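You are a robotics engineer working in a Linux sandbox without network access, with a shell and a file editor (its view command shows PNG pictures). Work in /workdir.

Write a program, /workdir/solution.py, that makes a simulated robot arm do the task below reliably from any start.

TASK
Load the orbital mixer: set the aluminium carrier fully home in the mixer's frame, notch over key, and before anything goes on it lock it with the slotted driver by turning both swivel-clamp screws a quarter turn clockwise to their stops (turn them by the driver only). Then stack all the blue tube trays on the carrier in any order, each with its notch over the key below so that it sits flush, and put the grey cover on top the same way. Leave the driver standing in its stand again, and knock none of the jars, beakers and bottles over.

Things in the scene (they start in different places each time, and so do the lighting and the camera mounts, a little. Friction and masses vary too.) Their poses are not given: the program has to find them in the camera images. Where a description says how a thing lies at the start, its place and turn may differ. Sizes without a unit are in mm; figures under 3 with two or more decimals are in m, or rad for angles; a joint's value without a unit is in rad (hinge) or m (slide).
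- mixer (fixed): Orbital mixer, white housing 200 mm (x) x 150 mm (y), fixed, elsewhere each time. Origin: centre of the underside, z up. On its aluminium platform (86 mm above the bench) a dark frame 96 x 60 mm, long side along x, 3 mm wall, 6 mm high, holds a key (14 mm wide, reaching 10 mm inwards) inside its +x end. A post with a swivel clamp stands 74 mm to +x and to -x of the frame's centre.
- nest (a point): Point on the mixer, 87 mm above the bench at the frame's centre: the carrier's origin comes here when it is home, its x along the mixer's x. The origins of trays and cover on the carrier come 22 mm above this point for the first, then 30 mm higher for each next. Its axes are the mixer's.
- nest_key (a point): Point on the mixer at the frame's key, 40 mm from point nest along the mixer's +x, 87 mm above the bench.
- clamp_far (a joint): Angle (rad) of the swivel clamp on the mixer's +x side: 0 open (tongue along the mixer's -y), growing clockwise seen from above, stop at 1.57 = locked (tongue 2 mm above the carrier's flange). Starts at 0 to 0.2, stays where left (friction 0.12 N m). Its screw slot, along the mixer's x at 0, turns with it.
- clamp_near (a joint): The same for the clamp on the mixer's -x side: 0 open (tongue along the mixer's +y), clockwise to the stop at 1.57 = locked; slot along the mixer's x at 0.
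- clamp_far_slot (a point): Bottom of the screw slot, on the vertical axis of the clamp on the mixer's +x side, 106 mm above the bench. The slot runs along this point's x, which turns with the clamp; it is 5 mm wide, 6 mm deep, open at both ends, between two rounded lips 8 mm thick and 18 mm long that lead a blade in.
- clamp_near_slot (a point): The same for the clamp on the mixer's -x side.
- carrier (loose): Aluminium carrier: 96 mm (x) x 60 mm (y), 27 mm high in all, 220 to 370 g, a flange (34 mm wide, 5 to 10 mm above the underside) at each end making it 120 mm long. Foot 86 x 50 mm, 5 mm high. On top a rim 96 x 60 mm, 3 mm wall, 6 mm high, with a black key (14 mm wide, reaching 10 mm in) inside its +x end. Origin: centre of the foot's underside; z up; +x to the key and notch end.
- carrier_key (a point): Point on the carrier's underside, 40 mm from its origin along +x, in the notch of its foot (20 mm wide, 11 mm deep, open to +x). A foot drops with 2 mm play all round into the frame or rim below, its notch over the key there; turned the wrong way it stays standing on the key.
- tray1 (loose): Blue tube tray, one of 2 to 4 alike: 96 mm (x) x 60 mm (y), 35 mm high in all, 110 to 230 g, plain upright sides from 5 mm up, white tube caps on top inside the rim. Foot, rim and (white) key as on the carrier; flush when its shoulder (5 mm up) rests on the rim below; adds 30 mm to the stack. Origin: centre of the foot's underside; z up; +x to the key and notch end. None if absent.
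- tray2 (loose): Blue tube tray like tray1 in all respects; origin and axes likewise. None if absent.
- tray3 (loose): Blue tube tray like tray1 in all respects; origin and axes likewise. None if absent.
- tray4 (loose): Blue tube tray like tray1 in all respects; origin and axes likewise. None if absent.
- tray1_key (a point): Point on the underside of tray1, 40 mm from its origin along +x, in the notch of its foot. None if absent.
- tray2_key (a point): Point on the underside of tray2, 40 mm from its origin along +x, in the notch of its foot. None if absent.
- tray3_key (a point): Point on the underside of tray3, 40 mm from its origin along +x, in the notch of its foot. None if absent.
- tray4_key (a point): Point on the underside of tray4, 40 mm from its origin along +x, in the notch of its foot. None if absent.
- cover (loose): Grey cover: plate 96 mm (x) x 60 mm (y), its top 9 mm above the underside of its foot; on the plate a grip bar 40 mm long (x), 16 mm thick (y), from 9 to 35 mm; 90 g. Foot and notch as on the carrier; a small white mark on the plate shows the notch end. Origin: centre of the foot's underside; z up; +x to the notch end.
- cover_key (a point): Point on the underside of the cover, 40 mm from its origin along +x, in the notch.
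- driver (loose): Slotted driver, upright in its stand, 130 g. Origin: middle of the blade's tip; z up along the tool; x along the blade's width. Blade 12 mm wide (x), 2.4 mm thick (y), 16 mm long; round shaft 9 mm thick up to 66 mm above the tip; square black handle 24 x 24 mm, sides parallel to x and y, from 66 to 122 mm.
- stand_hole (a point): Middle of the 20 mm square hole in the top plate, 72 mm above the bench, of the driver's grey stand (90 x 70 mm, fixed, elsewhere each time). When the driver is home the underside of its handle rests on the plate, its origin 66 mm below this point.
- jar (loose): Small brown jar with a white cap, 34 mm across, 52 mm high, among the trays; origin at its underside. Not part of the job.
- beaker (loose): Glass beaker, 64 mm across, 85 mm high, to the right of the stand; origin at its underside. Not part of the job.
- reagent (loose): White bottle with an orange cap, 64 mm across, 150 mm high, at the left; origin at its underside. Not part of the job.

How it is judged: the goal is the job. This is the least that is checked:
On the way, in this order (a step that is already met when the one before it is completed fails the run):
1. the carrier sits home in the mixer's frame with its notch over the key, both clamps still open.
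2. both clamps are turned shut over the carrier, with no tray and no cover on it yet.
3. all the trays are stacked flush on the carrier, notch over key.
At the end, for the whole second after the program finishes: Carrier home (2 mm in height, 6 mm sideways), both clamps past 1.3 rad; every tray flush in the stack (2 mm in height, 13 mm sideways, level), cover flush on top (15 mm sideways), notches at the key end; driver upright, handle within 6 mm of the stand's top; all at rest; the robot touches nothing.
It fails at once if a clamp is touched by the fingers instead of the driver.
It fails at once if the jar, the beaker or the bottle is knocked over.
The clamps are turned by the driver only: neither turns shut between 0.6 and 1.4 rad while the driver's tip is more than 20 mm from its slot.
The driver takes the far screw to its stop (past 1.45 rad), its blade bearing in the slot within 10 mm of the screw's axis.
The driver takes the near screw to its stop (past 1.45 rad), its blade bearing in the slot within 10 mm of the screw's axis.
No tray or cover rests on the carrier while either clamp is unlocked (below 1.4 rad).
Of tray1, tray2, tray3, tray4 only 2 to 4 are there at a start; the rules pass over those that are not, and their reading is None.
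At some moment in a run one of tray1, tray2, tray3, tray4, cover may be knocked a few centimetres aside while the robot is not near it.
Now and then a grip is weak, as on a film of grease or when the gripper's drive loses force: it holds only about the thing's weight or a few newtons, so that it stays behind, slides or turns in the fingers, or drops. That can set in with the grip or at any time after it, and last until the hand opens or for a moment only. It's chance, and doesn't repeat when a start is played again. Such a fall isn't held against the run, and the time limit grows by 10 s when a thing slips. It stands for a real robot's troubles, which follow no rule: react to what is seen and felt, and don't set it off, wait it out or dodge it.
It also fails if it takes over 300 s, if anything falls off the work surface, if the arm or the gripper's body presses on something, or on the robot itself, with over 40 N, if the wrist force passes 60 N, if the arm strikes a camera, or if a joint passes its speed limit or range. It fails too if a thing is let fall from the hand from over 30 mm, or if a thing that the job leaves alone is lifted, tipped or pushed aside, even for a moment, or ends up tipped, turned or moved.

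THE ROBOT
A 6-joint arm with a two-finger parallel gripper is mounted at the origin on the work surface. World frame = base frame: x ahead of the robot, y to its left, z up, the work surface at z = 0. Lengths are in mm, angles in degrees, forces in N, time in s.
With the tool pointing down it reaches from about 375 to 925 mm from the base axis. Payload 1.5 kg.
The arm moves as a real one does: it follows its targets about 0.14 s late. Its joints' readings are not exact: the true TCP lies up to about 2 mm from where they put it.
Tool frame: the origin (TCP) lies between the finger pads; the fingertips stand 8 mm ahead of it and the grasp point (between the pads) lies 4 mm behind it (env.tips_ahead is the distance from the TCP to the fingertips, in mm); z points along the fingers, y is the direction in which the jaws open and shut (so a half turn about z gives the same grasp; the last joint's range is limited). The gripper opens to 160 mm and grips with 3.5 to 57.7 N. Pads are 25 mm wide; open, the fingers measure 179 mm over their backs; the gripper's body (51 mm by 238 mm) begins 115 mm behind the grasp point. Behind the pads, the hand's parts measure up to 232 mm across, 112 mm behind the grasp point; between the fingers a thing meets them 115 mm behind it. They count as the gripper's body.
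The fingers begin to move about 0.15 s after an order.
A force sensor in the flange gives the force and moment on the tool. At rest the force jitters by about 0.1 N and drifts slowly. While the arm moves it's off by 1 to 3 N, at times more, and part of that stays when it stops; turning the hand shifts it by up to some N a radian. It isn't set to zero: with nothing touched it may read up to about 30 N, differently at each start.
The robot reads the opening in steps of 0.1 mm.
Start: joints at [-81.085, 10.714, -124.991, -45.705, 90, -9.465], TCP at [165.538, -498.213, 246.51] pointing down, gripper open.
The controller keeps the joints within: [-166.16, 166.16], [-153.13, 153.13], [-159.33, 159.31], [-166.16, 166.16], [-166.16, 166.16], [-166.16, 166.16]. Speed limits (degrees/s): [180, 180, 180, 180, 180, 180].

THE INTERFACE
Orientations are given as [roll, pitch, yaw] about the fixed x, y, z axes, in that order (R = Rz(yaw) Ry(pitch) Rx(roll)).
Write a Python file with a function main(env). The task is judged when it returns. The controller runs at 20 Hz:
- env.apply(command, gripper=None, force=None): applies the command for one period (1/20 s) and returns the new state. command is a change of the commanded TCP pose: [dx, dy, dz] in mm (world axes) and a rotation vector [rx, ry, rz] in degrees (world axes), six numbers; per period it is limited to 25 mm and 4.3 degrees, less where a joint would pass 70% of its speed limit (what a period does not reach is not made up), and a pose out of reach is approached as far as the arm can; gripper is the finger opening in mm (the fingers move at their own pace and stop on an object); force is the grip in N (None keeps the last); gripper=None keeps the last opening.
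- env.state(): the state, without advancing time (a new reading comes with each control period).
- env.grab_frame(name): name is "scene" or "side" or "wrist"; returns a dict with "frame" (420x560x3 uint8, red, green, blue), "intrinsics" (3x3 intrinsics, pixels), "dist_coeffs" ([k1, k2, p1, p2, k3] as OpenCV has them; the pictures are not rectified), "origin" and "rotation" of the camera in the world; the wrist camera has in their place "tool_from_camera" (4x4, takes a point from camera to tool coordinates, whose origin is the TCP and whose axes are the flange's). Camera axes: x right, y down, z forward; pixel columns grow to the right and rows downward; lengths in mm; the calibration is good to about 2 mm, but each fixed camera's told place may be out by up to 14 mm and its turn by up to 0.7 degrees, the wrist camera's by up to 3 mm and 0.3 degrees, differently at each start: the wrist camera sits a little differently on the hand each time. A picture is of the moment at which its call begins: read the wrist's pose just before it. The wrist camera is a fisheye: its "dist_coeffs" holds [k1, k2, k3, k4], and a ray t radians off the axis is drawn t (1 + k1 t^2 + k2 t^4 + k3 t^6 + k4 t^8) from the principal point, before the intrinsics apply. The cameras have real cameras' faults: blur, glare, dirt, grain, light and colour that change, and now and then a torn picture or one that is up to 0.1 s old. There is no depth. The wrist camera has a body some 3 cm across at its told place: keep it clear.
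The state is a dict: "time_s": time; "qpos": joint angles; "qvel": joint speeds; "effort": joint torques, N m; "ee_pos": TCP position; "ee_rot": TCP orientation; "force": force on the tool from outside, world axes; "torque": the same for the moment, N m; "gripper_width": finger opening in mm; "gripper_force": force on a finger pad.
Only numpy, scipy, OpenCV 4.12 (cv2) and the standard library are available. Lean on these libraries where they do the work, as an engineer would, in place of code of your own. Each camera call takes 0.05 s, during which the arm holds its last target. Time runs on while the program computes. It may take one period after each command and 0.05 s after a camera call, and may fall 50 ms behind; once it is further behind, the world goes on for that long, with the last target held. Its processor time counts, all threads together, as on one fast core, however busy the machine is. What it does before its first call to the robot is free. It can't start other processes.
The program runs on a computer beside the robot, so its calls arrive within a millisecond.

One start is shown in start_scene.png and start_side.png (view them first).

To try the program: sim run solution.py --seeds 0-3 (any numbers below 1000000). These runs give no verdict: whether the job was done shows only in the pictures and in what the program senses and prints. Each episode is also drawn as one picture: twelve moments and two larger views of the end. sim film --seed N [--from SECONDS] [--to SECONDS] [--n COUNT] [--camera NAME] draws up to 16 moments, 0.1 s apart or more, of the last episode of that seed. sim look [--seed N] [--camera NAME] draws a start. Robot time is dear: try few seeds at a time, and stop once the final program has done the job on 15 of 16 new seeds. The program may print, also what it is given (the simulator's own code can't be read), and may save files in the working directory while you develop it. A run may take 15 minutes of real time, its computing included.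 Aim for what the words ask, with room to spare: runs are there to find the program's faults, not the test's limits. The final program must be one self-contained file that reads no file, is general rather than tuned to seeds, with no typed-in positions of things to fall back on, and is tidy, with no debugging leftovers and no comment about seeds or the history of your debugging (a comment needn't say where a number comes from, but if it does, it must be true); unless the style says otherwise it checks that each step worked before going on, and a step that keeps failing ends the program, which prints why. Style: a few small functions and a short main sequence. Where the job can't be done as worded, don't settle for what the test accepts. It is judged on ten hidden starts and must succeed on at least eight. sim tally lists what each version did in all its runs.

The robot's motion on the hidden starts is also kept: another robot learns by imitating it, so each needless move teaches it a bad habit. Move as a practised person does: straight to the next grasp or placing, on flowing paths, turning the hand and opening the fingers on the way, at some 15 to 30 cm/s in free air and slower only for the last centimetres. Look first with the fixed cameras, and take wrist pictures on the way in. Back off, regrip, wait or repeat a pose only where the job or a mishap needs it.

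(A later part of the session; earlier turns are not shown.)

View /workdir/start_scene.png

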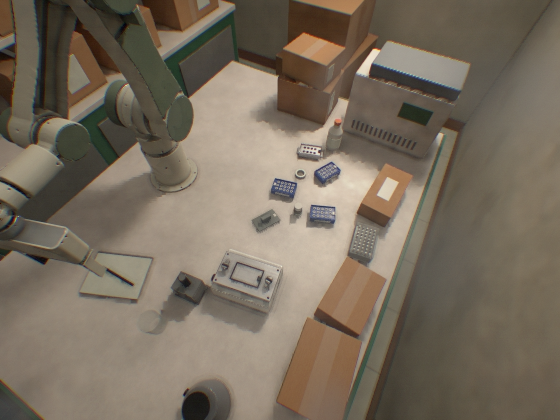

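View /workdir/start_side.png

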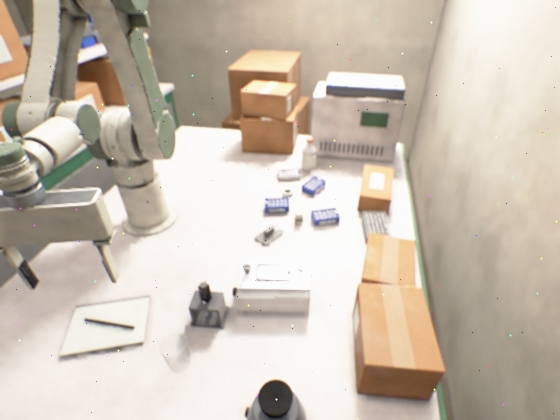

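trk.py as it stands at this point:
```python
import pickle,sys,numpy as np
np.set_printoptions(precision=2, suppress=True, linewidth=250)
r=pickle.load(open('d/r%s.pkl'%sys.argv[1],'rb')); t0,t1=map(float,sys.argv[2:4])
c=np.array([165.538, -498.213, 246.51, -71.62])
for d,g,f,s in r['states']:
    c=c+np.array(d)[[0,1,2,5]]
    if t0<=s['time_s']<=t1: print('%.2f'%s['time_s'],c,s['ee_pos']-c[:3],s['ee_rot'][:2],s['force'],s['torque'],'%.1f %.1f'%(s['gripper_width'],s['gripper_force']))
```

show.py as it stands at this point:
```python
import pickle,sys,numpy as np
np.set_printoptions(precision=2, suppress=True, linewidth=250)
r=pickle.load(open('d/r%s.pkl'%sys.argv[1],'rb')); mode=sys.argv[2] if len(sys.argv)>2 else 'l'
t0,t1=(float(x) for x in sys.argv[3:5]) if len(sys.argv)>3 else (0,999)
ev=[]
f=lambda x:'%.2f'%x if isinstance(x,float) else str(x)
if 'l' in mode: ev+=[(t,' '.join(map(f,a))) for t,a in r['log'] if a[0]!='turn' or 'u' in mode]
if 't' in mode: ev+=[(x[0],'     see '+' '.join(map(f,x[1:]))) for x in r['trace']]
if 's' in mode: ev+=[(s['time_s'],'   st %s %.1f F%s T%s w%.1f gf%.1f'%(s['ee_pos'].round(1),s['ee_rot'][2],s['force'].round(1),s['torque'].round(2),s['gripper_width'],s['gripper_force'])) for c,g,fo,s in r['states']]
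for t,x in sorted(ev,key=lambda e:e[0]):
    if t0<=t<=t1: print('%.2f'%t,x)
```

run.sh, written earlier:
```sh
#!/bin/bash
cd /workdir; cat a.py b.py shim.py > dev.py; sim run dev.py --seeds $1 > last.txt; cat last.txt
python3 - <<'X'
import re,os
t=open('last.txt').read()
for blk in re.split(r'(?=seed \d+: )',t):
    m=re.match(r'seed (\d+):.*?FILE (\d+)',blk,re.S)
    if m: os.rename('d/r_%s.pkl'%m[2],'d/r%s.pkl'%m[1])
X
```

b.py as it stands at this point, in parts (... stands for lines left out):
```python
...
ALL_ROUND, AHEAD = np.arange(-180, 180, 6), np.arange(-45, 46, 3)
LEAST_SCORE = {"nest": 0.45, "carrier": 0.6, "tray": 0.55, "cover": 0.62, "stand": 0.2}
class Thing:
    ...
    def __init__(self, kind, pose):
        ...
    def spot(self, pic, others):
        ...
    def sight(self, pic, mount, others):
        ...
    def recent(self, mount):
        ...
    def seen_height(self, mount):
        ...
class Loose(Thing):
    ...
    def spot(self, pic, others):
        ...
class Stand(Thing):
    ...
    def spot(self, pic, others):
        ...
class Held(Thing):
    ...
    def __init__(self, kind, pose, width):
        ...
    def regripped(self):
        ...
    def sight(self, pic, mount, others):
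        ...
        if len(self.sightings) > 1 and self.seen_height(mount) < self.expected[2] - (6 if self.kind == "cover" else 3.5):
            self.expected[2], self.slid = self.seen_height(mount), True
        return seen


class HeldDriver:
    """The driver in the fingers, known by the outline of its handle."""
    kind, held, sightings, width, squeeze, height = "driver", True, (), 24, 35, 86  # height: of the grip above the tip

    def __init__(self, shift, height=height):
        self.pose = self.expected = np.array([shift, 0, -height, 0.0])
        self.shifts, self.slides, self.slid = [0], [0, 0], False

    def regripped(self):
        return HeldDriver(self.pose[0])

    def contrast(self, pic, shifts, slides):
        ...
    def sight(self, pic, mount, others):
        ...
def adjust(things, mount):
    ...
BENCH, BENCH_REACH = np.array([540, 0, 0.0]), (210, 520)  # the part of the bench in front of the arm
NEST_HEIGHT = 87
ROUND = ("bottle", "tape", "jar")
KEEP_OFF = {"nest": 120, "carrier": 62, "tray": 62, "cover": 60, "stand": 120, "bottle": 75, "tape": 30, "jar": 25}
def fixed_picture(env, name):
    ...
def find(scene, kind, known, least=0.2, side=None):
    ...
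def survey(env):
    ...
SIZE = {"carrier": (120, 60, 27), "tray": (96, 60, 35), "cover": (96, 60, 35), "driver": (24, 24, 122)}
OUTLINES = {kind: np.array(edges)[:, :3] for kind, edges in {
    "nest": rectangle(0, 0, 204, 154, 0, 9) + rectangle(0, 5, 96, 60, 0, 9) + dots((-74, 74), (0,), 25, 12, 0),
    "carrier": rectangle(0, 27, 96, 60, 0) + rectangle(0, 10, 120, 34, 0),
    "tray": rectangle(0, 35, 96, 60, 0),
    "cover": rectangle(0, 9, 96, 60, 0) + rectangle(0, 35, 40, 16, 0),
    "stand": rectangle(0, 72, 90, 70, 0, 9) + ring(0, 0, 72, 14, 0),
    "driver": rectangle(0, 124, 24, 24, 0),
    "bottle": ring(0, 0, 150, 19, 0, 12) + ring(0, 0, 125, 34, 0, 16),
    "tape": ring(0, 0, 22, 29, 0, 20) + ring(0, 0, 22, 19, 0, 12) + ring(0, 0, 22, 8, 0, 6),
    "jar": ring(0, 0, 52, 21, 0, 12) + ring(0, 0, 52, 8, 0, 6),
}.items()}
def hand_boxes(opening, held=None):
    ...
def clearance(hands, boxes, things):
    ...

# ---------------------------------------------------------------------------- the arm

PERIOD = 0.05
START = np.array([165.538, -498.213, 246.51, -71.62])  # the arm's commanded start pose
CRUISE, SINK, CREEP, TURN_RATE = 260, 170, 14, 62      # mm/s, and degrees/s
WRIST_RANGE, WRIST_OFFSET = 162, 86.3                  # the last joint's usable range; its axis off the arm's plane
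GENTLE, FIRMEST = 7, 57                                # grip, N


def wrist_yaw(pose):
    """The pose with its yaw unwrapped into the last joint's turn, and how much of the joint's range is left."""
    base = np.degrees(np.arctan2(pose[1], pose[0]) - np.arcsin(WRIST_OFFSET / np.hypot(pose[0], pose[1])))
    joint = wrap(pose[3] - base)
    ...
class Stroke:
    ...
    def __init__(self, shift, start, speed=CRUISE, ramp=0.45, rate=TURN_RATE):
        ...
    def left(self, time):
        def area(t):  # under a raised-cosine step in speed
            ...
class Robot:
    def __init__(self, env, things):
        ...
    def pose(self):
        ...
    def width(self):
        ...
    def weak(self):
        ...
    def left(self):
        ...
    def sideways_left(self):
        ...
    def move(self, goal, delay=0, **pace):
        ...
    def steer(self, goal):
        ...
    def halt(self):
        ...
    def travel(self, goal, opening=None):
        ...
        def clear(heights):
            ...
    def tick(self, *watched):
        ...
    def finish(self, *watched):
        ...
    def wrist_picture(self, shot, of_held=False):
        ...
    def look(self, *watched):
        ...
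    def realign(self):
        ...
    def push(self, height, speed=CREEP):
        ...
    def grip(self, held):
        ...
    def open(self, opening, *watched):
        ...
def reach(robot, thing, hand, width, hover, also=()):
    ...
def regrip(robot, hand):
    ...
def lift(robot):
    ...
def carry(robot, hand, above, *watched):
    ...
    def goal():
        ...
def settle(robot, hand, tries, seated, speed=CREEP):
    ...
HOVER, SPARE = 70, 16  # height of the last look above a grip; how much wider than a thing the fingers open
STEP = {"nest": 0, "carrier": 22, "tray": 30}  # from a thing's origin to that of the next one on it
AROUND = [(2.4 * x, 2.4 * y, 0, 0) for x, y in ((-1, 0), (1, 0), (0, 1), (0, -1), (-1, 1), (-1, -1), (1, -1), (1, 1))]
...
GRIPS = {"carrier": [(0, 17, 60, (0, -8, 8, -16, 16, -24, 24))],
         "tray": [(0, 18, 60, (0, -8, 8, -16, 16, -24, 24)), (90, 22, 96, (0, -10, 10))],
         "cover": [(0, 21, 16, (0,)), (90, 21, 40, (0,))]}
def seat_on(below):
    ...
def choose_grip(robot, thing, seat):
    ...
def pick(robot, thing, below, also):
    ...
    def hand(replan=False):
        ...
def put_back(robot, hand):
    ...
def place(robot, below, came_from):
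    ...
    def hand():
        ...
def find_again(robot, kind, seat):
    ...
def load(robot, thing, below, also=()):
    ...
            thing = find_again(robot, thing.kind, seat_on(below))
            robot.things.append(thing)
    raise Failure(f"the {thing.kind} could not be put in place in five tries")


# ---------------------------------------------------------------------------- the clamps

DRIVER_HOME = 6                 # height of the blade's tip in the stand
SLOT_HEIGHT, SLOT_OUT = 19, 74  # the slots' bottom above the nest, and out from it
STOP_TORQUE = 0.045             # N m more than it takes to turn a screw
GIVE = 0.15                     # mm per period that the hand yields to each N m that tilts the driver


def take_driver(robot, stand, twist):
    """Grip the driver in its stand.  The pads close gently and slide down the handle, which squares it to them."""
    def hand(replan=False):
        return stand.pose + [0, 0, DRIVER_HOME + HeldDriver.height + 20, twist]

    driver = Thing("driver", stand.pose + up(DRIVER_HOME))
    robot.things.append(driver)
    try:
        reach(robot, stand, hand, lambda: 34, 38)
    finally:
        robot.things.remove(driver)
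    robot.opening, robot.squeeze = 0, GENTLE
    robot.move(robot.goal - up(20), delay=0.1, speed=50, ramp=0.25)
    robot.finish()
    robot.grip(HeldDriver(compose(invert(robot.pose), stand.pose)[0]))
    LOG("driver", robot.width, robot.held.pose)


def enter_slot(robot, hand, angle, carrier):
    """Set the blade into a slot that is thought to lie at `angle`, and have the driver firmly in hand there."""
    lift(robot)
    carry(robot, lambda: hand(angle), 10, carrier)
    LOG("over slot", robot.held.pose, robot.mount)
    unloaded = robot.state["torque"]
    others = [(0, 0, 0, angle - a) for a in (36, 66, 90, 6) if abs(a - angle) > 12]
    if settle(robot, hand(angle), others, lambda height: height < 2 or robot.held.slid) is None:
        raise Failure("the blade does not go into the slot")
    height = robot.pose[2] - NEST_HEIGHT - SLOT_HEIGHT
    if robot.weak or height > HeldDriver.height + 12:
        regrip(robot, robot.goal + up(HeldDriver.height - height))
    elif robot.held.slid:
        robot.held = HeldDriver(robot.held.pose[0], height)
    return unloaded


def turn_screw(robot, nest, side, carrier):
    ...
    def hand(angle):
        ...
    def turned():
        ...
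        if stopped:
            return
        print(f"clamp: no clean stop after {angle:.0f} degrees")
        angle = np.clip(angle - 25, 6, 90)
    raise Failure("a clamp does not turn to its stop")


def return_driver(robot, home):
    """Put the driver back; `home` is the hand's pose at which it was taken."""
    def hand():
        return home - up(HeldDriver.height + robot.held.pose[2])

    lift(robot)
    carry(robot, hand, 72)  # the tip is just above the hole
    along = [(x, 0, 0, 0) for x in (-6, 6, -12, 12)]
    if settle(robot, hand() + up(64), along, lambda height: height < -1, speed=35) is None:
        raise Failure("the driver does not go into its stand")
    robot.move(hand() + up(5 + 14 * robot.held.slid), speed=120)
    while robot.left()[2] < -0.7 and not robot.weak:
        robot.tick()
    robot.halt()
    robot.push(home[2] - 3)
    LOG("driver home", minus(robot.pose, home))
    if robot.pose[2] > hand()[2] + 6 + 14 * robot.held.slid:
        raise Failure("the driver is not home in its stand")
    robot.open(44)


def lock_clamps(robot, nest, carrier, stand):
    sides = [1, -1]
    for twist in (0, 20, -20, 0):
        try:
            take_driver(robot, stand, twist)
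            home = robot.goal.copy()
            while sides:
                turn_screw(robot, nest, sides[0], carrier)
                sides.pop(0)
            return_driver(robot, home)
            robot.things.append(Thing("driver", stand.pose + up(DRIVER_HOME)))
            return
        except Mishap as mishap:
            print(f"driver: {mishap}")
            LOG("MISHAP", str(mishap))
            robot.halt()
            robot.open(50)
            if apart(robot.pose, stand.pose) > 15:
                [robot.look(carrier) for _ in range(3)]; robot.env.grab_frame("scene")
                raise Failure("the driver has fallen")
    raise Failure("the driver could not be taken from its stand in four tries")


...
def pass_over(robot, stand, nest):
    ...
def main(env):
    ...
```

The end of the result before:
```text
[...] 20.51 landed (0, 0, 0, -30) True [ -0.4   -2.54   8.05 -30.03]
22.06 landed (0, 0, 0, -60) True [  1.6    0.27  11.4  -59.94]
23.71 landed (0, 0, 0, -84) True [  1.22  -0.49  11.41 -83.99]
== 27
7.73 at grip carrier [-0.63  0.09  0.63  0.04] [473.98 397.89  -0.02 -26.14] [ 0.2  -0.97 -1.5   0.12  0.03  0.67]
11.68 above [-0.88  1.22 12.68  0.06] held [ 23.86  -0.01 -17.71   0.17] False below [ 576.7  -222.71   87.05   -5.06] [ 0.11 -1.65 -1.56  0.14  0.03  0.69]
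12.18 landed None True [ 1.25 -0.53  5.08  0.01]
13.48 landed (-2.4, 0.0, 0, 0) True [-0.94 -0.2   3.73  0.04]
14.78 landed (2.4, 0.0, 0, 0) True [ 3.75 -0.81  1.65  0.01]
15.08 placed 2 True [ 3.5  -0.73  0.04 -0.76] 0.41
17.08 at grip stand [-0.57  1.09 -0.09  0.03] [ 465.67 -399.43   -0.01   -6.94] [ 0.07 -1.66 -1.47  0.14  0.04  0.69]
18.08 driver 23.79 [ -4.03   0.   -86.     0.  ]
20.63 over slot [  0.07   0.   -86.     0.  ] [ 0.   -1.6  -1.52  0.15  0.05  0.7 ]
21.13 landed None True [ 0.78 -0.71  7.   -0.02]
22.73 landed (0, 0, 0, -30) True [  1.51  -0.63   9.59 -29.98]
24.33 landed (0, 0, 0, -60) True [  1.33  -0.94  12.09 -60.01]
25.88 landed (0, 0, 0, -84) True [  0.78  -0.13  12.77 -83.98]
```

```bash
cd /workdir && python3 trk.py 26 14.6 16.5; python3 show.py 24 lt 15.3 18.5 | cut -c1-150; python3 show.py 27 lt 8.2 15.1 | cut -c1-150
```

```text
14.61 [ 422.43 -361.95  112.     -7.55] [-0.23  1.26  0.91] [-179.82    0.18] [ 2.7  -1.11 -3.57] [ 0.04 -0.12  0.1 ] 50.0 0.0
14.66 [ 422.43 -361.95  112.     -7.55] [-0.15  0.99 -0.18] [-179.86    0.14] [ 2.71 -1.62 -3.32] [ 0.03 -0.12  0.1 ] 50.0 0.0
14.71 [ 422.43 -361.95  112.     -7.55] [ 0.11  0.56 -0.21] [-179.92    0.07] [ 2.8  -1.02 -2.75] [ 0.04 -0.13  0.1 ] 50.0 0.0
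14.76 [ 422.43 -361.95  112.     -7.55] [0.41 0.1  0.23] [-179.99   -0.01] [ 3.15 -1.12 -2.43] [ 0.03 -0.12  0.09] 50.0 0.0
14.81 [ 422.43 -361.95  111.92   -7.55] [ 0.59 -0.19  0.58] [179.96  -0.06] [ 2.77 -1.46 -2.45] [ 0.02 -0.14  0.1 ] 50.0 0.0
14.86 [ 422.43 -361.95  111.39   -7.55] [ 0.44 -0.15  0.98] [179.97  -0.05] [ 3.   -1.75 -3.07] [ 0.04 -0.12  0.1 ] 45.6 0.0
14.91 [ 422.43 -361.95  110.14   -7.55] [ 0.37 -0.14  2.22] [179.97  -0.05] [ 2.99 -1.41 -3.09] [ 0.05 -0.13  0.09] 37.5 0.0
14.96 [ 422.43 -361.95  108.17   -7.55] [ 0.54 -0.41  4.29] [179.91  -0.1 ] [ 3.99 -1.92 -3.27] [-0.21 -0.28  0.09] 28.1 0.9
15.01 [ 422.43 -361.95  105.75   -7.55] [ 0.99 -0.93  6.54] [179.83  -0.21] [ 1.5  -0.73  2.74] [0.37 0.13 0.08] 26.0 6.7
15.06 [ 422.43 -361.95  103.25   -7.55] [ 1.93 -1.83  8.75] [179.69  -0.39] [1.78 1.06 8.29] [0.58 0.26 0.08] 25.1 6.7
15.11 [ 422.43 -361.95  100.75   -7.55] [ 2.9  -2.65 10.29] [179.59  -0.57] [ 1.04  1.76 12.38] [0.95 0.31 0.08] 24.0 7.0
15.16 [ 422.43 -361.95   98.25   -7.55] [ 3.5  -2.72 10.91] [179.59  -0.67] [ 1.67  1.92 12.99] [0.85 0.06 0.07] 24.0 7.0
15.21 [ 422.43 -361.95   95.83   -7.55] [ 3.89 -2.76 11.05] [179.61  -0.72] [ 2.62  1.94 13.05] [ 0.85 -0.14  0.09] 24.0 7.0
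15.26 [ 422.43 -361.95   93.85   -7.55] [ 4.07 -2.78 10.6 ] [179.62  -0.75] [ 2.95  1.6  11.53] [ 0.83 -0.22  0.08] 24.0 7.0
15.31 [ 422.43 -361.95   92.6    -7.55] [ 4.13 -2.79  9.4 ] [179.63  -0.75] [ 3.27  1.13 12.09] [ 0.75 -0.29  0.07] 24.0 7.0
15.36 [ 422.43 -361.95   92.08   -7.55] [ 4.09 -2.78  7.69] [179.64  -0.74] [ 3.85  0.97 11.89] [ 0.72 -0.34  0.08] 24.0 7.0
15.41 [ 422.43 -361.95   92.     -7.55] [ 4.01 -2.77  6.01] [179.65  -0.72] [ 3.32  0.84 12.29] [ 0.66 -0.32  0.08] 24.0 7.0
15.46 [ 422.43 -361.95   92.     -7.55] [ 4.26 -3.14  5.94] [179.54  -0.8 ] [-1.05  6.04 23.26] [1.92 0.9  0.06] 23.8 35.0
15.51 [ 422.43 -361.95   92.     -7.55] [ 4.57 -3.59  5.94] [179.47  -0.86] [-1.3   5.86 25.44] [1.89 0.95 0.06] 23.8 35.0
15.56 [ 422.43 -361.95   92.     -7.55] [ 4.6  -3.67  5.94] [179.46  -0.89] [-1.75  6.13 25.68] [1.99 0.96 0.06] 23.8 35.0
15.61 [ 422.43 -361.95   92.     -7.55] [ 4.61 -3.66  5.93] [179.44  -0.88] [-2.    6.09 25.17] [1.96 1.05 0.06] 23.8 35.0
15.66 [ 422.43 -361.95   92.     -7.55] [ 4.6  -3.66  5.93] [179.45  -0.89] [-2.31  6.63 25.75] [2.09 1.06 0.06] 23.8 35.0
15.71 [ 422.43 -361.95   92.1    -7.55] [ 4.61 -3.66  5.83] [179.44  -0.88] [-2.06  6.33 25.04] [2.01 1.07 0.06] 23.8 35.0
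15.76 [ 422.43 -361.95   92.48   -7.55] [ 4.61 -3.66  5.45] [179.45  -0.89] [-2.16  6.57 25.49] [2.07 1.07 0.06] 23.8 35.0
15.81 [ 422.43 -361.95   93.85   -7.55] [ 4.61 -3.66  4.08] [179.44  -0.89] [-2.07  6.24 25.24] [2.05 1.07 0.04] 23.8 35.0
15.91 [ 422.43 -361.95   96.36   -7.55] [ 4.52 -3.61  1.62] [179.49  -0.85] [ 4.05 -0.32 11.6 ] [ 0.32 -0.48  0.09] 23.8 35.0
15.96 [ 422.43 -361.95   98.63   -7.55] [ 4.17 -3.44 -0.61] [179.54  -0.77] [ 6.05 -2.74  6.7 ] [-0.38 -1.01  0.09] 23.8 35.0
16.01 [ 422.43 -361.95  102.63   -7.55] [ 2.79 -2.55 -4.59] [179.66  -0.52] [ 5.37 -2.22  2.71] [-0.3  -0.62  0.08] 23.8 35.0
16.11 [ 422.43 -361.95  106.83   -7.55] [-0.53  0.68 -8.03] [-179.89    0.1 ] [ 1.67 -1.01 -5.29] [ 0.14 -0.03  0.1 ] 23.8 35.0
16.16 [ 422.43 -361.95  109.44   -7.55] [-0.42  0.78 -8.5 ] [-179.87    0.09] [ 3.55 -1.37 -4.89] [ 0.04 -0.22  0.1 ] 23.8 35.0
16.21 [ 422.43 -361.95  112.65   -7.55] [-0.77  0.77 -9.01] [-179.9     0.11] [ 2.6  -1.69 -4.58] [ 0.02 -0.11  0.1 ] 23.8 35.0
16.31 [ 422.43 -361.95  114.75   -7.55] [-0.45  0.68 -4.97] [-179.96    0.04] [ 3.3  -1.11 -3.08] [ 0.08 -0.11  0.08] 23.8 35.0
16.36 [ 422.43 -361.95  115.67   -7.55] [ 0.14 -0.1  -3.24] [179.95  -0.07] [ 3.86 -1.55 -3.34] [-0.01 -0.2   0.09] 23.8 35.0
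16.41 [ 422.43 -361.95  118.08   -7.55] [ 0.04 -0.09 -4.17] [179.96  -0.05] [ 3.05 -1.43 -4.24] [ 0.03 -0.14  0.09] 23.8 35.0
15.38 driver 23.79 [ -4.3   0.  -86.    0. ]
15.43      see driver True 0.68 0.68 [3.4 0. ] True
15.62      see driver True 0.68 0.69 [3.6 0. ] True
15.82      see driver True 0.70 0.75 [3.6 5. ] True
16.02 REGRIP
16.02      see driver True 0.69 0.74 [3.6 6. ] True
18.02      see driver True 0.74 0.73 [0.2 0. ] True
18.23      see driver True 0.80 0.79 [-0.2  0. ] True
18.43      see driver True 0.73 0.73 [0. 0.] True
8.23      see carrier True 0.8977486 0.86 [ 24.14  -0.77 -17.19   0.25] True
8.43      see carrier True 0.90820765 0.86 [ 24.07  -0.03 -17.27   0.24] True
8.63      see carrier True 0.91013324 0.85 [ 24.01   0.04 -17.42   0.35] True
8.83      see carrier True 0.91760105 0.87 [ 23.89  -0.02 -17.9    0.29] True
9.03      see carrier True 0.91542804 0.85 [ 23.99  -0.03 -17.61   0.23] True
9.23      see carrier True 0.90127933 0.86 [ 23.78   0.03 -18.26   0.36] True
9.43      see carrier True 0.89402604 0.87 [ 24.16  -0.03 -17.18   0.16] True
9.63      see carrier True 0.84437513 0.86 [ 23.84   0.07 -18.18   0.41] True
9.83      see carrier True 0.8984972 0.87 [ 24.01  -0.02 -17.69   0.38] True
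10.03      see carrier True 0.8963718 0.85 [ 23.99  -0.   -17.54   0.16] True
10.03      see nest False 0.6627156 0.65 [ 577.02 -225.88   86.     -4.94] True
10.23      see carrier True 0.8880996 0.87 [ 23.91  -0.06 -17.7    0.15] True
10.23      see nest False 0.759218 0.72 [ 576.61 -224.14   86.93   -5.43] True
10.43      see carrier True 0.9163892 0.87 [ 23.91  -0.03 -17.57   0.18] True
10.43      see nest False 0.79582536 0.71 [ 582.44 -236.55   85.61   -4.17] True
10.63      see carrier True 0.8630806 0.88 [ 23.76   0.01 -18.11   0.38] True
10.63      see nest False 0.83811224 0.76 [ 577.03 -223.39   87.02   -5.19] True
10.83      see carrier True 0.8639132 0.87 [ 23.67  -0.06 -18.02   0.17] True
10.83      see nest False 0.836087 0.73 [ 576.61 -222.92   87.76   -5.37] True
11.03      see carrier True 0.9047866 0.88 [ 23.62  -0.07 -18.33   0.02] True
11.03      see nest False 0.8538512 0.76 [ 576.91 -222.7    87.96   -5.42] True
11.23      see carrier True 0.8997438 0.82 [ 23.85  -0.   -17.91   0.34] True
11.68 above [-0.88  1.22 12.68  0.06] held [ 23.86  -0.01 -17.71   0.17] False below [ 576.7  -222.71   87.05   -5.06] [ 0.11 -1.65 -1.56  0.14  0.03 
12.18 landed None True [ 1.25 -0.53  5.08  0.01]
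13.48 landed (-2.4, 0.0, 0, 0) True [-0.94 -0.2   3.73  0.04]
14.78 landed (2.4, 0.0, 0, 0) True [ 3.75 -0.81  1.65  0.01]
14.88      see carrier False 0.8764535 0.87 [ 580.44 -223.73   87.61   -5.57] True
15.08 placed 2 True [ 3.5  -0.73  0.04 -0.76] 0.41
15.08      see carrier False 0.8596852 0.84 [ 579.94 -223.75   87.3    -6.06] True
```

```bash
cd /workdir && python3 - <<'X'
s=open('b.py').read()
def rep(a,b,n=1):
    global s
    assert s.count(a)==n,(a,s.count(a))
    s=s.replace(a,b)
rep('''    robot.move(robot.goal - up(20), delay=0.1, speed=50, ramp=0.25)
    robot.finish()
    robot.grip(HeldDriver(compose(invert(robot.pose), stand.pose)[0]))
''','''    robot.move(robot.goal - up(24), delay=0.1, speed=50, ramp=0.25)
    robot.finish()
    robot.goal[2] = robot.pose[2]  # stop pressing, and let the arm spring back
    for _ in range(4):
        robot.tick()
    robot.grip(HeldDriver(0, robot.pose[2] - DRIVER_HOME))
''')
rep("GENTLE, FIRMEST = 7, 57","GENTLE, FIRMEST = 5, 57")
rep('''def return_driver(robot, home):
    """Put the driver back; `home` is the hand's pose at which it was taken."""
    def hand():
        return home - up(HeldDriver.height + robot.held.pose[2])
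''','''def return_driver(robot, stand):
    def hand():
        return compose(stand.pose + up(DRIVER_HOME), invert(robot.held.pose))
''')
rep("robot.push(home[2] - 3)","robot.push(hand()[2] - 4 - 10 * robot.held.slid)")
rep("minus(robot.pose, home))","minus(robot.pose, hand()))")
rep("            home = robot.goal.copy()\n","")
rep("return_driver(robot, home)","return_driver(robot, stand)")
rep("return HeldDriver(self.pose[0])","return HeldDriver(self.pose[0], self.gripped_at)")
rep("self.shifts, self.slides, self.slid = [0], [0, 0], False","self.shifts, self.slides, self.slid, self.gripped_at = [0], [0, 0], False, height")
rep("robot.goal + up(HeldDriver.height - height))","robot.goal + up(robot.held.gripped_at - height))")
rep("        robot.held = HeldDriver(robot.held.pose[0], height)","        robot.held = HeldDriver(robot.held.pose[0], height)")
rep('''width, squeeze, height = "driver", True, (), 24, 35, 86  # height: of the grip above the tip''','''width, squeeze = "driver", True, (), 24, 35''')
rep("shift, height=height)","shift, height)")
rep("HeldDriver.height + 20","DRIVER_GRIP + 20")
rep("HeldDriver.height + 12","DRIVER_GRIP + 12")
rep("DRIVER_HOME = 6                 # height of the blade's tip in the stand","DRIVER_HOME = 6                 # height of the blade's tip in the stand\nDRIVER_GRIP = 86                # height of the grip above the tip")
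open('b.py','w').write(s)
X
./run.sh 25-27 hook.py 2>&1 | grep -v drawn;  for s in 25 26 27; do echo == $s; python3 show.py $s l 1 999| grep -v '^[0-9.]* \(grip\|wall\|at grip\)'| cut -c1-200; done;  python3 trk.py 26 19 21.3
```

```text
seed 25: ran (116.52 s, 2.07 s of it while the program computed)
  peaks (forces smoothed over 0.04 s; joint_speed as a share of its limit): {'wrist_N': 11.71, 'joint_speed': 0.56}
  printed:
    done: carrier locked, 4 trays and the cover stacked
    END 115.1333 FILE 1799224206066841050
seed 26: ran (101.81 s, 2.11 s of it while the program computed)
  peaks (forces smoothed over 0.04 s; joint_speed as a share of its limit): {'wrist_N': 19.6, 'joint_speed': 0.6}
  printed:
    driver: the grip is weak
    done: carrier locked, 3 trays and the cover stacked
    END 100.4583 FILE 1799224199747536627
seed 27: ran (104.45 s, 2.05 s of it while the program computed)
  peaks (forces smoothed over 0.04 s; joint_speed as a share of its limit): {'wrist_N': 12.06, 'joint_speed': 0.52}
  printed:
    done: carrier locked, 3 trays and the cover stacked
    END 103.075 FILE 1799224191626038651
3 run
== 25
11.63 above [-0.3   1.27 13.89  0.04] held [  0.61   0.   -17.6   -0.05] False below [ 484.1  -237.41   87.     -3.78] [ 1.22  1.53 -0.22 -0.09  0.06  0.67]
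12.48 landed None True [ 1.46 -0.75  0.14 -0.02]
16.53 CENTRE carrier 1.55 -0.47 range 3.93 3.68
17.83 placed 2 True [ 0.79 -1.03  0.01 -0.02] 0.03
21.18 driver 23.79 [  0.    0.  -85.4   0. ]
23.73 over slot [ -2.6   0.  -85.4   0. ] [ 0.61  1.45  0.11 -0.14 -0.05  0.72]
24.73 landed None True [ 0.84 -0.53 -0.38  0.  ]
27.13 stop True 120.96 0.73 [-0.02  0.02  0.23] [0.17 0.16 0.15 0.15 0.15 0.15 0.16 0.14 0.14 0.14 0.2  0.15 0.18 0.2  0.23] 23.79
30.53 over slot [ -2.2   0.  -85.4   0. ] [-0.11  1.47 -0.02 -0.13 -0.    0.71]
31.48 landed None True [ 0.37 -0.27 -0.37  0.  ]
33.88 stop True 121.11 0.77 [ 0.26 -0.15  0.21] [0.16 0.16 0.15 0.15 0.15 0.15 0.16 0.15 0.14 0.15 0.14 0.19 0.23 0.19 0.21] 23.79
38.13 landed None False [ 0.01  0.01 -3.97  0.  ]
39.53 driver home [ 0.1  -0.15 -0.04  0.  ]
45.83 above [ 1.24 -0.   17.19  0.03] held [ -0.53   0.01 -18.62   0.01] False below [ 482.87 -238.35   86.98   -4.38] [ 0.44  1.41  0.32 -0.15  0.05  0.7 ]
46.58 landed None True [ 0.25 -0.08  0.27  0.01]
51.18 CENTRE tray 0.76 -0.38 range 8.45 8.22
52.58 placed 2 True [ 1.42  0.17  0.07 -0.14] 0.48
60.38 above [-0.03 -0.02 15.09  0.12] held [  -1.96    0.01  -18.61 -180.09] False below [ 483.06 -238.17  109.26   -4.4 ] [-0.5   1.36  0.37 -0.1  -0.03  0.61]
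61.18 landed None True [ 0.6  -0.2   0.01  0.01]
66.23 CENTRE tray 0.64 -0.28 range 13.77 14.05
67.73 placed 2 True [-0.08  0.55 -0.08  0.56] -0.57
75.48 above [-0.73  0.99 13.48  0.12] held [ -0.85   0.01 -19.38 179.44] False below [ 482.56 -237.65  139.12   -3.8 ] [ 0.03  1.25  0.53 -0.09 -0.15  0.53]
76.33 landed None True [ 0.42 -0.47 -0.71 -0.01]
81.78 CENTRE tray 0.61 -0.26 range 18.70 19.23
83.33 placed 2 True [-0.31  0.25  0.01  0.27] 0.06
91.48 above [ 0.58  0.46 16.27  0.03] held [ -0.05   0.01 -18.34  -0.11] False below [ 482.42 -237.36  168.91   -3.5 ] [-0.28  1.25  0.59 -0.1  -0.08  0.54]
92.33 landed None True [ 1.2  -0.66  0.16  0.01]
98.28 CENTRE tray 0.38 -0.18 range 23.24 24.05
99.93 placed 2 True [ 0.41  0.19 -0.03 -0.23] -0.22
105.38 above [-1.92  1.62 12.65 -0.13] held [ -0.85  -0.02 -21.99  -0.35] False below [ 483.   -237.18  199.16   -3.5 ] [-0.41  1.39  0.7  -0.07 -0.05  0.56]
106.28 landed None True [ 1.07 -0.59 -0.63  0.01]
112.68 CENTRE cover 0.84 -0.01 range 26.94 28.44
114.33 placed 2 True [-0.06  1.19 -0.06 -2.04] -1.82
== 26
11.31 above [-1.35  1.58 15.3   0.  ] held [ -0.22   0.01 -17.42   0.08] False below [ 605.79 -231.72   86.98    6.21] [ 1.62  0.08  0.06 -0.07  0.13  0.39]
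12.16 landed None True [ 1.31 -0.49  0.17  0.02]
16.21 CENTRE carrier 1.11 -0.50 range 4.26 4.00
17.46 placed 2 True [ 0.69 -1.07 -0.   -0.06] -0.01
20.96 driver 23.91 [  0.     0.   -82.12   0.  ]
21.01 REGRIP
25.01 over slot [  1.2    0.   -82.12   0.  ] [ 2.17 -0.04 -0.06 -0.1   0.11  0.42]
25.96 landed None True [ 0.89 -0.43  0.56  0.  ]
28.31 stop True 119.98 2.38 [-0.35  0.56 -0.01] [-0.05 -0.07 -0.08 -0.07 -0.08 -0.08 -0.08 -0.08 -0.09 -0.09 -0.08 -0.04 -0.03 -0.01] 23.91
31.66 over slot [  1.2    0.   -82.12   0.  ] [ 0.98  0.   -0.13 -0.09  0.08  0.43]
32.61 landed None True [ 1.05 -0.61  0.49  0.01]
34.96 stop True 120.16 0.96 [-0.23 -0.22  0.01] [-0.05 -0.07 -0.07 -0.06 -0.07 -0.06 -0.07 -0.07 -0.06 -0.03 -0.05 -0.03 -0.    0.01] 23.91
38.86 landed None False [-0.   -0.01 -3.98  0.  ]
40.21 driver home [ 0.21 -0.2   0.81  0.  ]
47.31 above [-1.81  1.05 14.75  0.21] held [ -0.32  -0.03 -18.75 179.76] False below [ 605.62 -233.67   86.99    6.5 ] [ 1.08  0.26 -0.62  0.07  0.23  0.37]
48.11 landed None True [ 0.3  -0.08 -0.26  0.  ]
52.76 CENTRE tray -0.63 -0.53 range 8.18 8.52
54.16 placed 2 True [ 1.04  1.4  -0.13 -0.02] -0.84
61.01 above [-0.81  0.28 17.05 -0.19] held [ -0.34   0.14 -18.14  -0.24] False below [ 606.77 -232.18  108.96    6.51] [ 0.96  0.45 -0.61  0.11  0.21  0.4 ]
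61.81 landed None True [ 0.82 -0.42  0.41  0.02]
66.86 CENTRE tray -0.19 -0.23 range 13.47 14.05
68.31 placed 2 True [-0.72  0.47  0.01  0.1 ] 0.04
76.46 above [-5.04  4.06  8.44 -0.9 ] held [  0.39   0.06 -17.59  -0.24] False below [ 606.63 -231.91  139.3     6.76] [ 1.77  0.43 -0.15  0.07 -0.    0.49]
77.06 landed None True [-0.26  1.73  0.05 -0.68]
82.51 CENTRE tray 0.38 0.64 range 17.32 14.52
84.01 placed 2 True [-1.09 -1.6   0.12 -0.9 ] 1.31
91.61 above [-0.44  2.7  13.21 -0.64] held [ -2.03   0.05 -18.61  -0.44] False below [ 605.59 -233.57  169.03    5.89] [ 1.44  0.16  0.06 -0.01  0.07  0.47]
92.16 landed None True [-0.78  1.97  0.03 -0.71]
98.11 CENTRE cover 0.77 0.47 range 21.06 18.07
99.71 placed 2 True [-0.59 -0.73  0.03  0.64] 3.59
== 27
11.72 above [-0.9   1.24 12.76  0.01] held [ 23.96  -0.   -17.73  -0.21] False below [ 577.22 -222.63   87.07   -5.05] [ 0.54 -1.73 -1.56  0.16  0.04  0.67]
12.38 landed None True [ 1.42 -0.59  2.98 -0.04]
13.38 landed (-2.4, 0.0, 0, 0) True [-2.32 -0.21  4.69 -0.  ]
14.78 landed (2.4, 0.0, 0, 0) True [ 2.62 -0.25  0.06  0.  ]
18.68 CENTRE carrier 1.61 -0.08 range 3.99 3.79
19.98 placed 2 True [ 0.98 -1.53 -0.01 -0.31] -0.08
23.27 driver 23.79 [  0.     0.   -85.62   0.  ]
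25.82 over slot [ -0.4    0.   -85.62   0.  ] [ 0.24 -1.74 -1.42  0.18  0.05  0.69]
27.43 landed None True [ 0.84 -0.41  5.16  0.  ]
29.73 stop True 118.97 2.53 [-0.08  0.38  0.19] [0.13 0.12 0.12 0.12 0.12 0.14 0.13 0.12 0.12 0.14 0.16 0.19 0.19] 23.67
33.08 over slot [ -3.2    0.   -90.79   0.  ] [-1.16 -2.04 -1.27  0.07 -0.04  0.73]
34.08 landed None True [ 1.16 -0.73 -0.09  0.  ]
36.42 stop True 120.07 0.76 [ 0.07 -0.15  0.17] [0.12 0.12 0.13 0.11 0.12 0.12 0.11 0.11 0.11 0.11 0.12 0.16 0.14 0.17] 23.67
40.48 landed None False [ 0.05  0.06 -3.94  0.01]
41.92 driver home [ 0.8  -1.01  0.39 -0.01]
50.42 above [ 0.73 -0.02 17.9  -0.22] held [ -0.17   0.1  -18.22  -0.4 ] False below [ 575.82 -225.21   86.94   -4.36] [-1.03 -1.75 -1.15  0.11  0.02  0.7 ]
51.17 landed None True [0.33 0.01 0.38 0.  ]
55.77 CENTRE tray 1.11 0.07 range 8.42 8.27
57.17 placed 2 True [0.46 1.99 0.04 0.04] 0.23
64.53 above [ 0.35 -0.3  17.21  0.24] held [  -1.4     0.01  -18.66 -179.92] False below [ 575.48 -223.28  109.16   -4.18] [-1.53 -1.71 -1.25  0.19 -0.07  0.59]
65.38 landed None True [ 1.1  -0.49 -0.02  0.01]
70.42 CENTRE tray 0.84 -0.24 range 13.69 13.91
71.92 placed 2 True [ 0.11  0.65 -0.05 -0.18] -0.33
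79.03 above [-0.56  1.46 14.28  0.03] held [ -0.51   0.01 -19.49  -0.11] False below [ 575.45 -222.59  139.04   -4.28] [-1.45 -1.65 -1.1   0.22 -0.07  0.58]
79.83 landed None True [ 0.19  0.06 -0.51  0.02]
85.33 CENTRE tray 0.41 -0.12 range 18.60 19.03
86.83 placed 2 True [ 0.49  0.2   0.1  -0.2 ] 0.73
94.03 above [ 0.29  0.75 16.84  0.04] held [  0.07   0.03 -21.26  -0.24] False below [ 575.96 -222.42  169.14   -4.41] [-1.61 -1.64 -0.88  0.21 -0.03  0.59]
94.78 landed None True [0.13 0.05 0.16 0.01]
100.67 CENTRE cover 0.98 -0.10 range 22.94 23.94
102.28 placed 3 True [-0.21 -0.92  0.01  1.4 ] 6.56
19.06 [ 422.13 -361.79  152.19   -7.64] [2.29 0.75 5.81] [179.88  -0.1 ] [ 2.39 -1.14 -2.8 ] [-0.   -0.08  0.07] 50.0 0.0
19.11 [ 422.14 -361.81  148.02   -7.69] [1.43 0.21 8.85] [179.88  -0.11] [ 2.39 -1.25 -2.37] [ 0.03 -0.08  0.09] 50.0 0.0
19.16 [ 422.15 -361.83  143.15   -7.7 ] [ 1.57 -0.26 12.  ] [179.83  -0.2 ] [ 3.19 -1.02 -1.79] [ 0.04 -0.13  0.08] 50.0 0.0
19.21 [ 422.17 -361.85  137.91   -7.69] [ 1.74 -0.41 14.02] [179.82  -0.23] [ 3.84 -1.29 -1.76] [ 0.02 -0.13  0.09] 50.0 0.0
19.26 [ 422.18 -361.88  132.42   -7.68] [ 1.51 -0.15 14.73] [179.87  -0.17] [ 2.74 -2.07 -2.19] [ 0.03 -0.12  0.08] 50.0 0.0
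19.31 [ 422.18 -361.89  126.83   -7.66] [ 1.09  0.29 14.64] [179.95  -0.08] [ 3.23 -1.24 -2.79] [ 0.05 -0.11  0.09] 50.0 0.0
19.36 [ 422.19 -361.9   121.69   -7.66] [ 0.78  0.67 13.88] [-179.99   -0.  ] [ 2.43 -1.57 -3.03] [ 0.04 -0.12  0.09] 50.0 0.0
19.41 [ 422.19 -361.9   117.48   -7.66] [ 0.64  0.82 12.36] [-179.95    0.04] [ 3.13 -1.51 -2.65] [ 0.03 -0.12  0.09] 50.0 0.0
19.46 [ 422.19 -361.9   114.5    -7.66] [0.49 0.95 9.83] [-179.91    0.08] [ 1.85 -1.06 -4.22] [ 0.03 -0.13  0.1 ] 50.0 0.0
19.51 [ 422.19 -361.9   112.78   -7.66] [0.26 1.19 6.56] [-179.86    0.13] [ 3.1  -0.83 -2.86] [ 0.04 -0.13  0.09] 50.0 0.0
19.56 [ 422.19 -361.9   112.1    -7.66] [-0.07  1.32  3.31] [-179.82    0.17] [ 2.64 -1.15 -3.14] [ 0.04 -0.12  0.09] 50.0 0.0
19.61 [ 422.19 -361.9   112.     -7.66] [-0.24  1.25  0.91] [-179.82    0.18] [ 2.99 -1.09 -3.04] [ 0.04 -0.11  0.09] 50.0 0.0
19.66 [ 422.19 -361.9   112.     -7.66] [-0.16  0.99 -0.18] [-179.85    0.14] [ 2.97 -1.16 -2.88] [ 0.04 -0.12  0.09] 50.0 0.0
19.71 [ 422.19 -361.9   112.     -7.66] [ 0.09  0.55 -0.22] [-179.92    0.07] [ 2.49 -1.59 -2.81] [ 0.02 -0.11  0.09] 50.0 0.0
19.76 [ 422.19 -361.9   112.     -7.66] [0.39 0.08 0.24] [-179.99   -0.01] [ 2.86 -1.44 -2.87] [ 0.03 -0.12  0.09] 50.0 0.0
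19.81 [ 422.19 -361.9   111.92   -7.66] [ 0.58 -0.2   0.58] [179.97  -0.06] [ 3.   -1.48 -2.5 ] [ 0.02 -0.14  0.09] 50.0 0.0
19.86 [ 422.19 -361.9   111.39   -7.66] [ 0.43 -0.16  0.98] [179.98  -0.05] [ 2.99 -1.61 -3.01] [ 0.04 -0.12  0.09] 45.6 0.0
19.91 [ 422.19 -361.9   110.14   -7.66] [ 0.36 -0.15  2.22] [179.97  -0.05] [ 2.8  -1.21 -3.06] [ 0.03 -0.11  0.09] 37.5 0.0
19.96 [ 422.19 -361.9   108.17   -7.66] [ 0.54 -0.41  4.29] [179.92  -0.1 ] [ 4.14 -1.54 -3.15] [-0.22 -0.28  0.09] 28.1 0.9
20.01 [ 422.19 -361.9   105.75   -7.66] [ 1.02 -0.93  6.52] [179.84  -0.21] [ 2.04 -0.31  2.46] [0.32 0.08 0.06] 26.0 4.8
20.06 [ 422.19 -361.9   103.25   -7.66] [ 1.79 -1.76  8.58] [179.7   -0.35] [ 1.66 -0.09  6.21] [0.33 0.12 0.07] 24.9 4.8
20.11 [ 422.19 -361.9   100.75   -7.66] [ 2.52 -2.18  9.69] [179.67  -0.49] [1.79 0.76 8.85] [0.67 0.06 0.07] 24.0 5.0
20.16 [ 422.19 -361.9    98.25   -7.66] [ 2.74 -2.14  9.95] [179.68  -0.51] [ 5.14 -0.23  1.47] [ 0.14 -0.38  0.1 ] 24.0 5.3
20.21 [ 422.19 -361.9    95.75   -7.66] [ 0.92 -1.22  8.14] [179.83  -0.17] [ 2.94 -1.67 -1.92] [-0.07 -0.11  0.09] 24.0 5.0
20.26 [ 422.19 -361.9    93.25   -7.66] [-0.09 -0.38  6.95] [179.96   0.  ] [ 3.12 -2.05 -2.25] [-0.09 -0.05  0.1 ] 24.0 5.0
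20.31 [ 422.19 -361.9    90.96   -7.66] [ 0.12 -0.24  6.66] [179.97  -0.02] [ 3.16 -1.77 -2.01] [-0.07 -0.1   0.08] 24.0 5.0
20.36 [ 422.19 -361.9    89.26   -7.66] [ 0.1  -0.26  5.75] [179.98  -0.02] [ 2.39 -2.51 -1.77] [ 0.02 -0.13  0.09] 24.0 5.0
20.41 [ 422.19 -361.9    88.32   -7.66] [-0.1  -0.22  4.14] [179.99   0.02] [ 2.78 -1.88 -2.78] [-0.11 -0.1   0.09] 24.0 5.0
20.46 [ 422.19 -361.9    88.02   -7.66] [-0.17 -0.12  2.36] [-179.99    0.04] [ 3.06 -1.82 -2.18] [-0.1  -0.11  0.09] 24.0 5.0
20.51 [ 422.19 -361.9    88.     -7.66] [-0.3  -0.    0.85] [-179.97    0.06] [ 2.73 -1.79 -2.55] [-0.1  -0.11  0.09] 24.0 5.0
20.56 [ 422.19 -361.9    88.85   -7.66] [-0.34  0.07 -0.79] [-179.96    0.07] [ 2.91 -1.72 -2.51] [-0.09 -0.1   0.08] 24.0 5.0
20.61 [ 422.19 -361.9    88.85   -7.66] [-0.31  0.07 -0.92] [-179.96    0.06] [ 2.85 -1.55 -3.26] [-0.07 -0.11  0.07] 24.0 5.0
20.66 [ 422.19 -361.9    88.85   -7.66] [-0.27  0.16 -0.83] [-179.96    0.06] [ 2.75 -1.42 -3.08] [-0.02 -0.1   0.08] 24.0 5.0
20.71 [ 422.19 -361.9    88.85   -7.66] [-0.23  0.18 -0.73] [-179.96    0.04] [ 2.93 -1.29 -3.44] [ 0.03 -0.12  0.09] 24.0 5.0
20.76 [ 422.19 -361.9    88.85   -7.66] [-0.26  0.21 -0.61] [-179.96    0.04] [ 2.85 -1.16 -4.08] [ 0.02 -0.11  0.08] 23.9 22.6
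20.81 [ 422.19 -361.9    88.85   -7.66] [-0.19  0.23 -0.48] [-179.96    0.03] [ 3.11 -1.2  -4.1 ] [ 0.04 -0.13  0.09] 23.9 22.6
20.86 [ 422.19 -361.9    88.85   -7.66] [-0.16  0.12 -0.33] [-179.98    0.02] [ 3.06 -1.38 -4.04] [ 0.03 -0.13  0.09] 23.9 22.6
20.91 [ 422.19 -361.9    88.85   -7.66] [-0.14  0.09 -0.24] [-179.98    0.01] [ 2.93 -1.33 -4.1 ] [ 0.03 -0.13  0.09] 23.9 22.6
20.96 [ 422.19 -361.9    88.85   -7.66] [-0.11  0.12 -0.19] [-179.98    0.01] [ 2.85 -1.4  -4.28] [ 0.06 -0.14  0.09] 23.9 22.6
21.01 [ 422.19 -361.9    88.95   -7.66] [-0.11  0.06 -0.24] [-179.99    0.  ] [ 2.97 -1.19 -4.17] [ 0.03 -0.13  0.09] 23.9 22.6
21.06 [ 422.19 -361.9    88.94   -7.66] [-0.1   0.05 -0.18] [-179.99   -0.  ] [ 2.88 -1.42 -4.21] [ 0.04 -0.12  0.09] 23.9 22.6
21.11 [ 422.19 -361.9    88.9    -7.66] [-0.07  0.05 -0.07] [-180.     -0.01] [ 2.85 -1.16 -4.15] [ 0.04 -0.13  0.09] 23.9 22.6
21.16 [ 422.19 -361.9    88.86   -7.66] [-0.04 -0.    0.06] [180.    -0.01] [ 2.95 -1.07 -4.21] [ 0.04 -0.14  0.08] 23.9 22.6
21.21 [ 422.19 -361.9    88.85   -7.66] [-0.07  0.01  0.05] [180.    -0.01] [ 2.98 -1.04 -4.12] [ 0.03 -0.13  0.08] 23.9 22.6
21.26 [ 422.19 -361.9    88.85   -7.66] [-0.1   0.08 -0.01] [-179.99   -0.  ] [ 2.87 -1.18 -4.36] [ 0.05 -0.12  0.09] 23.9 22.6
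```

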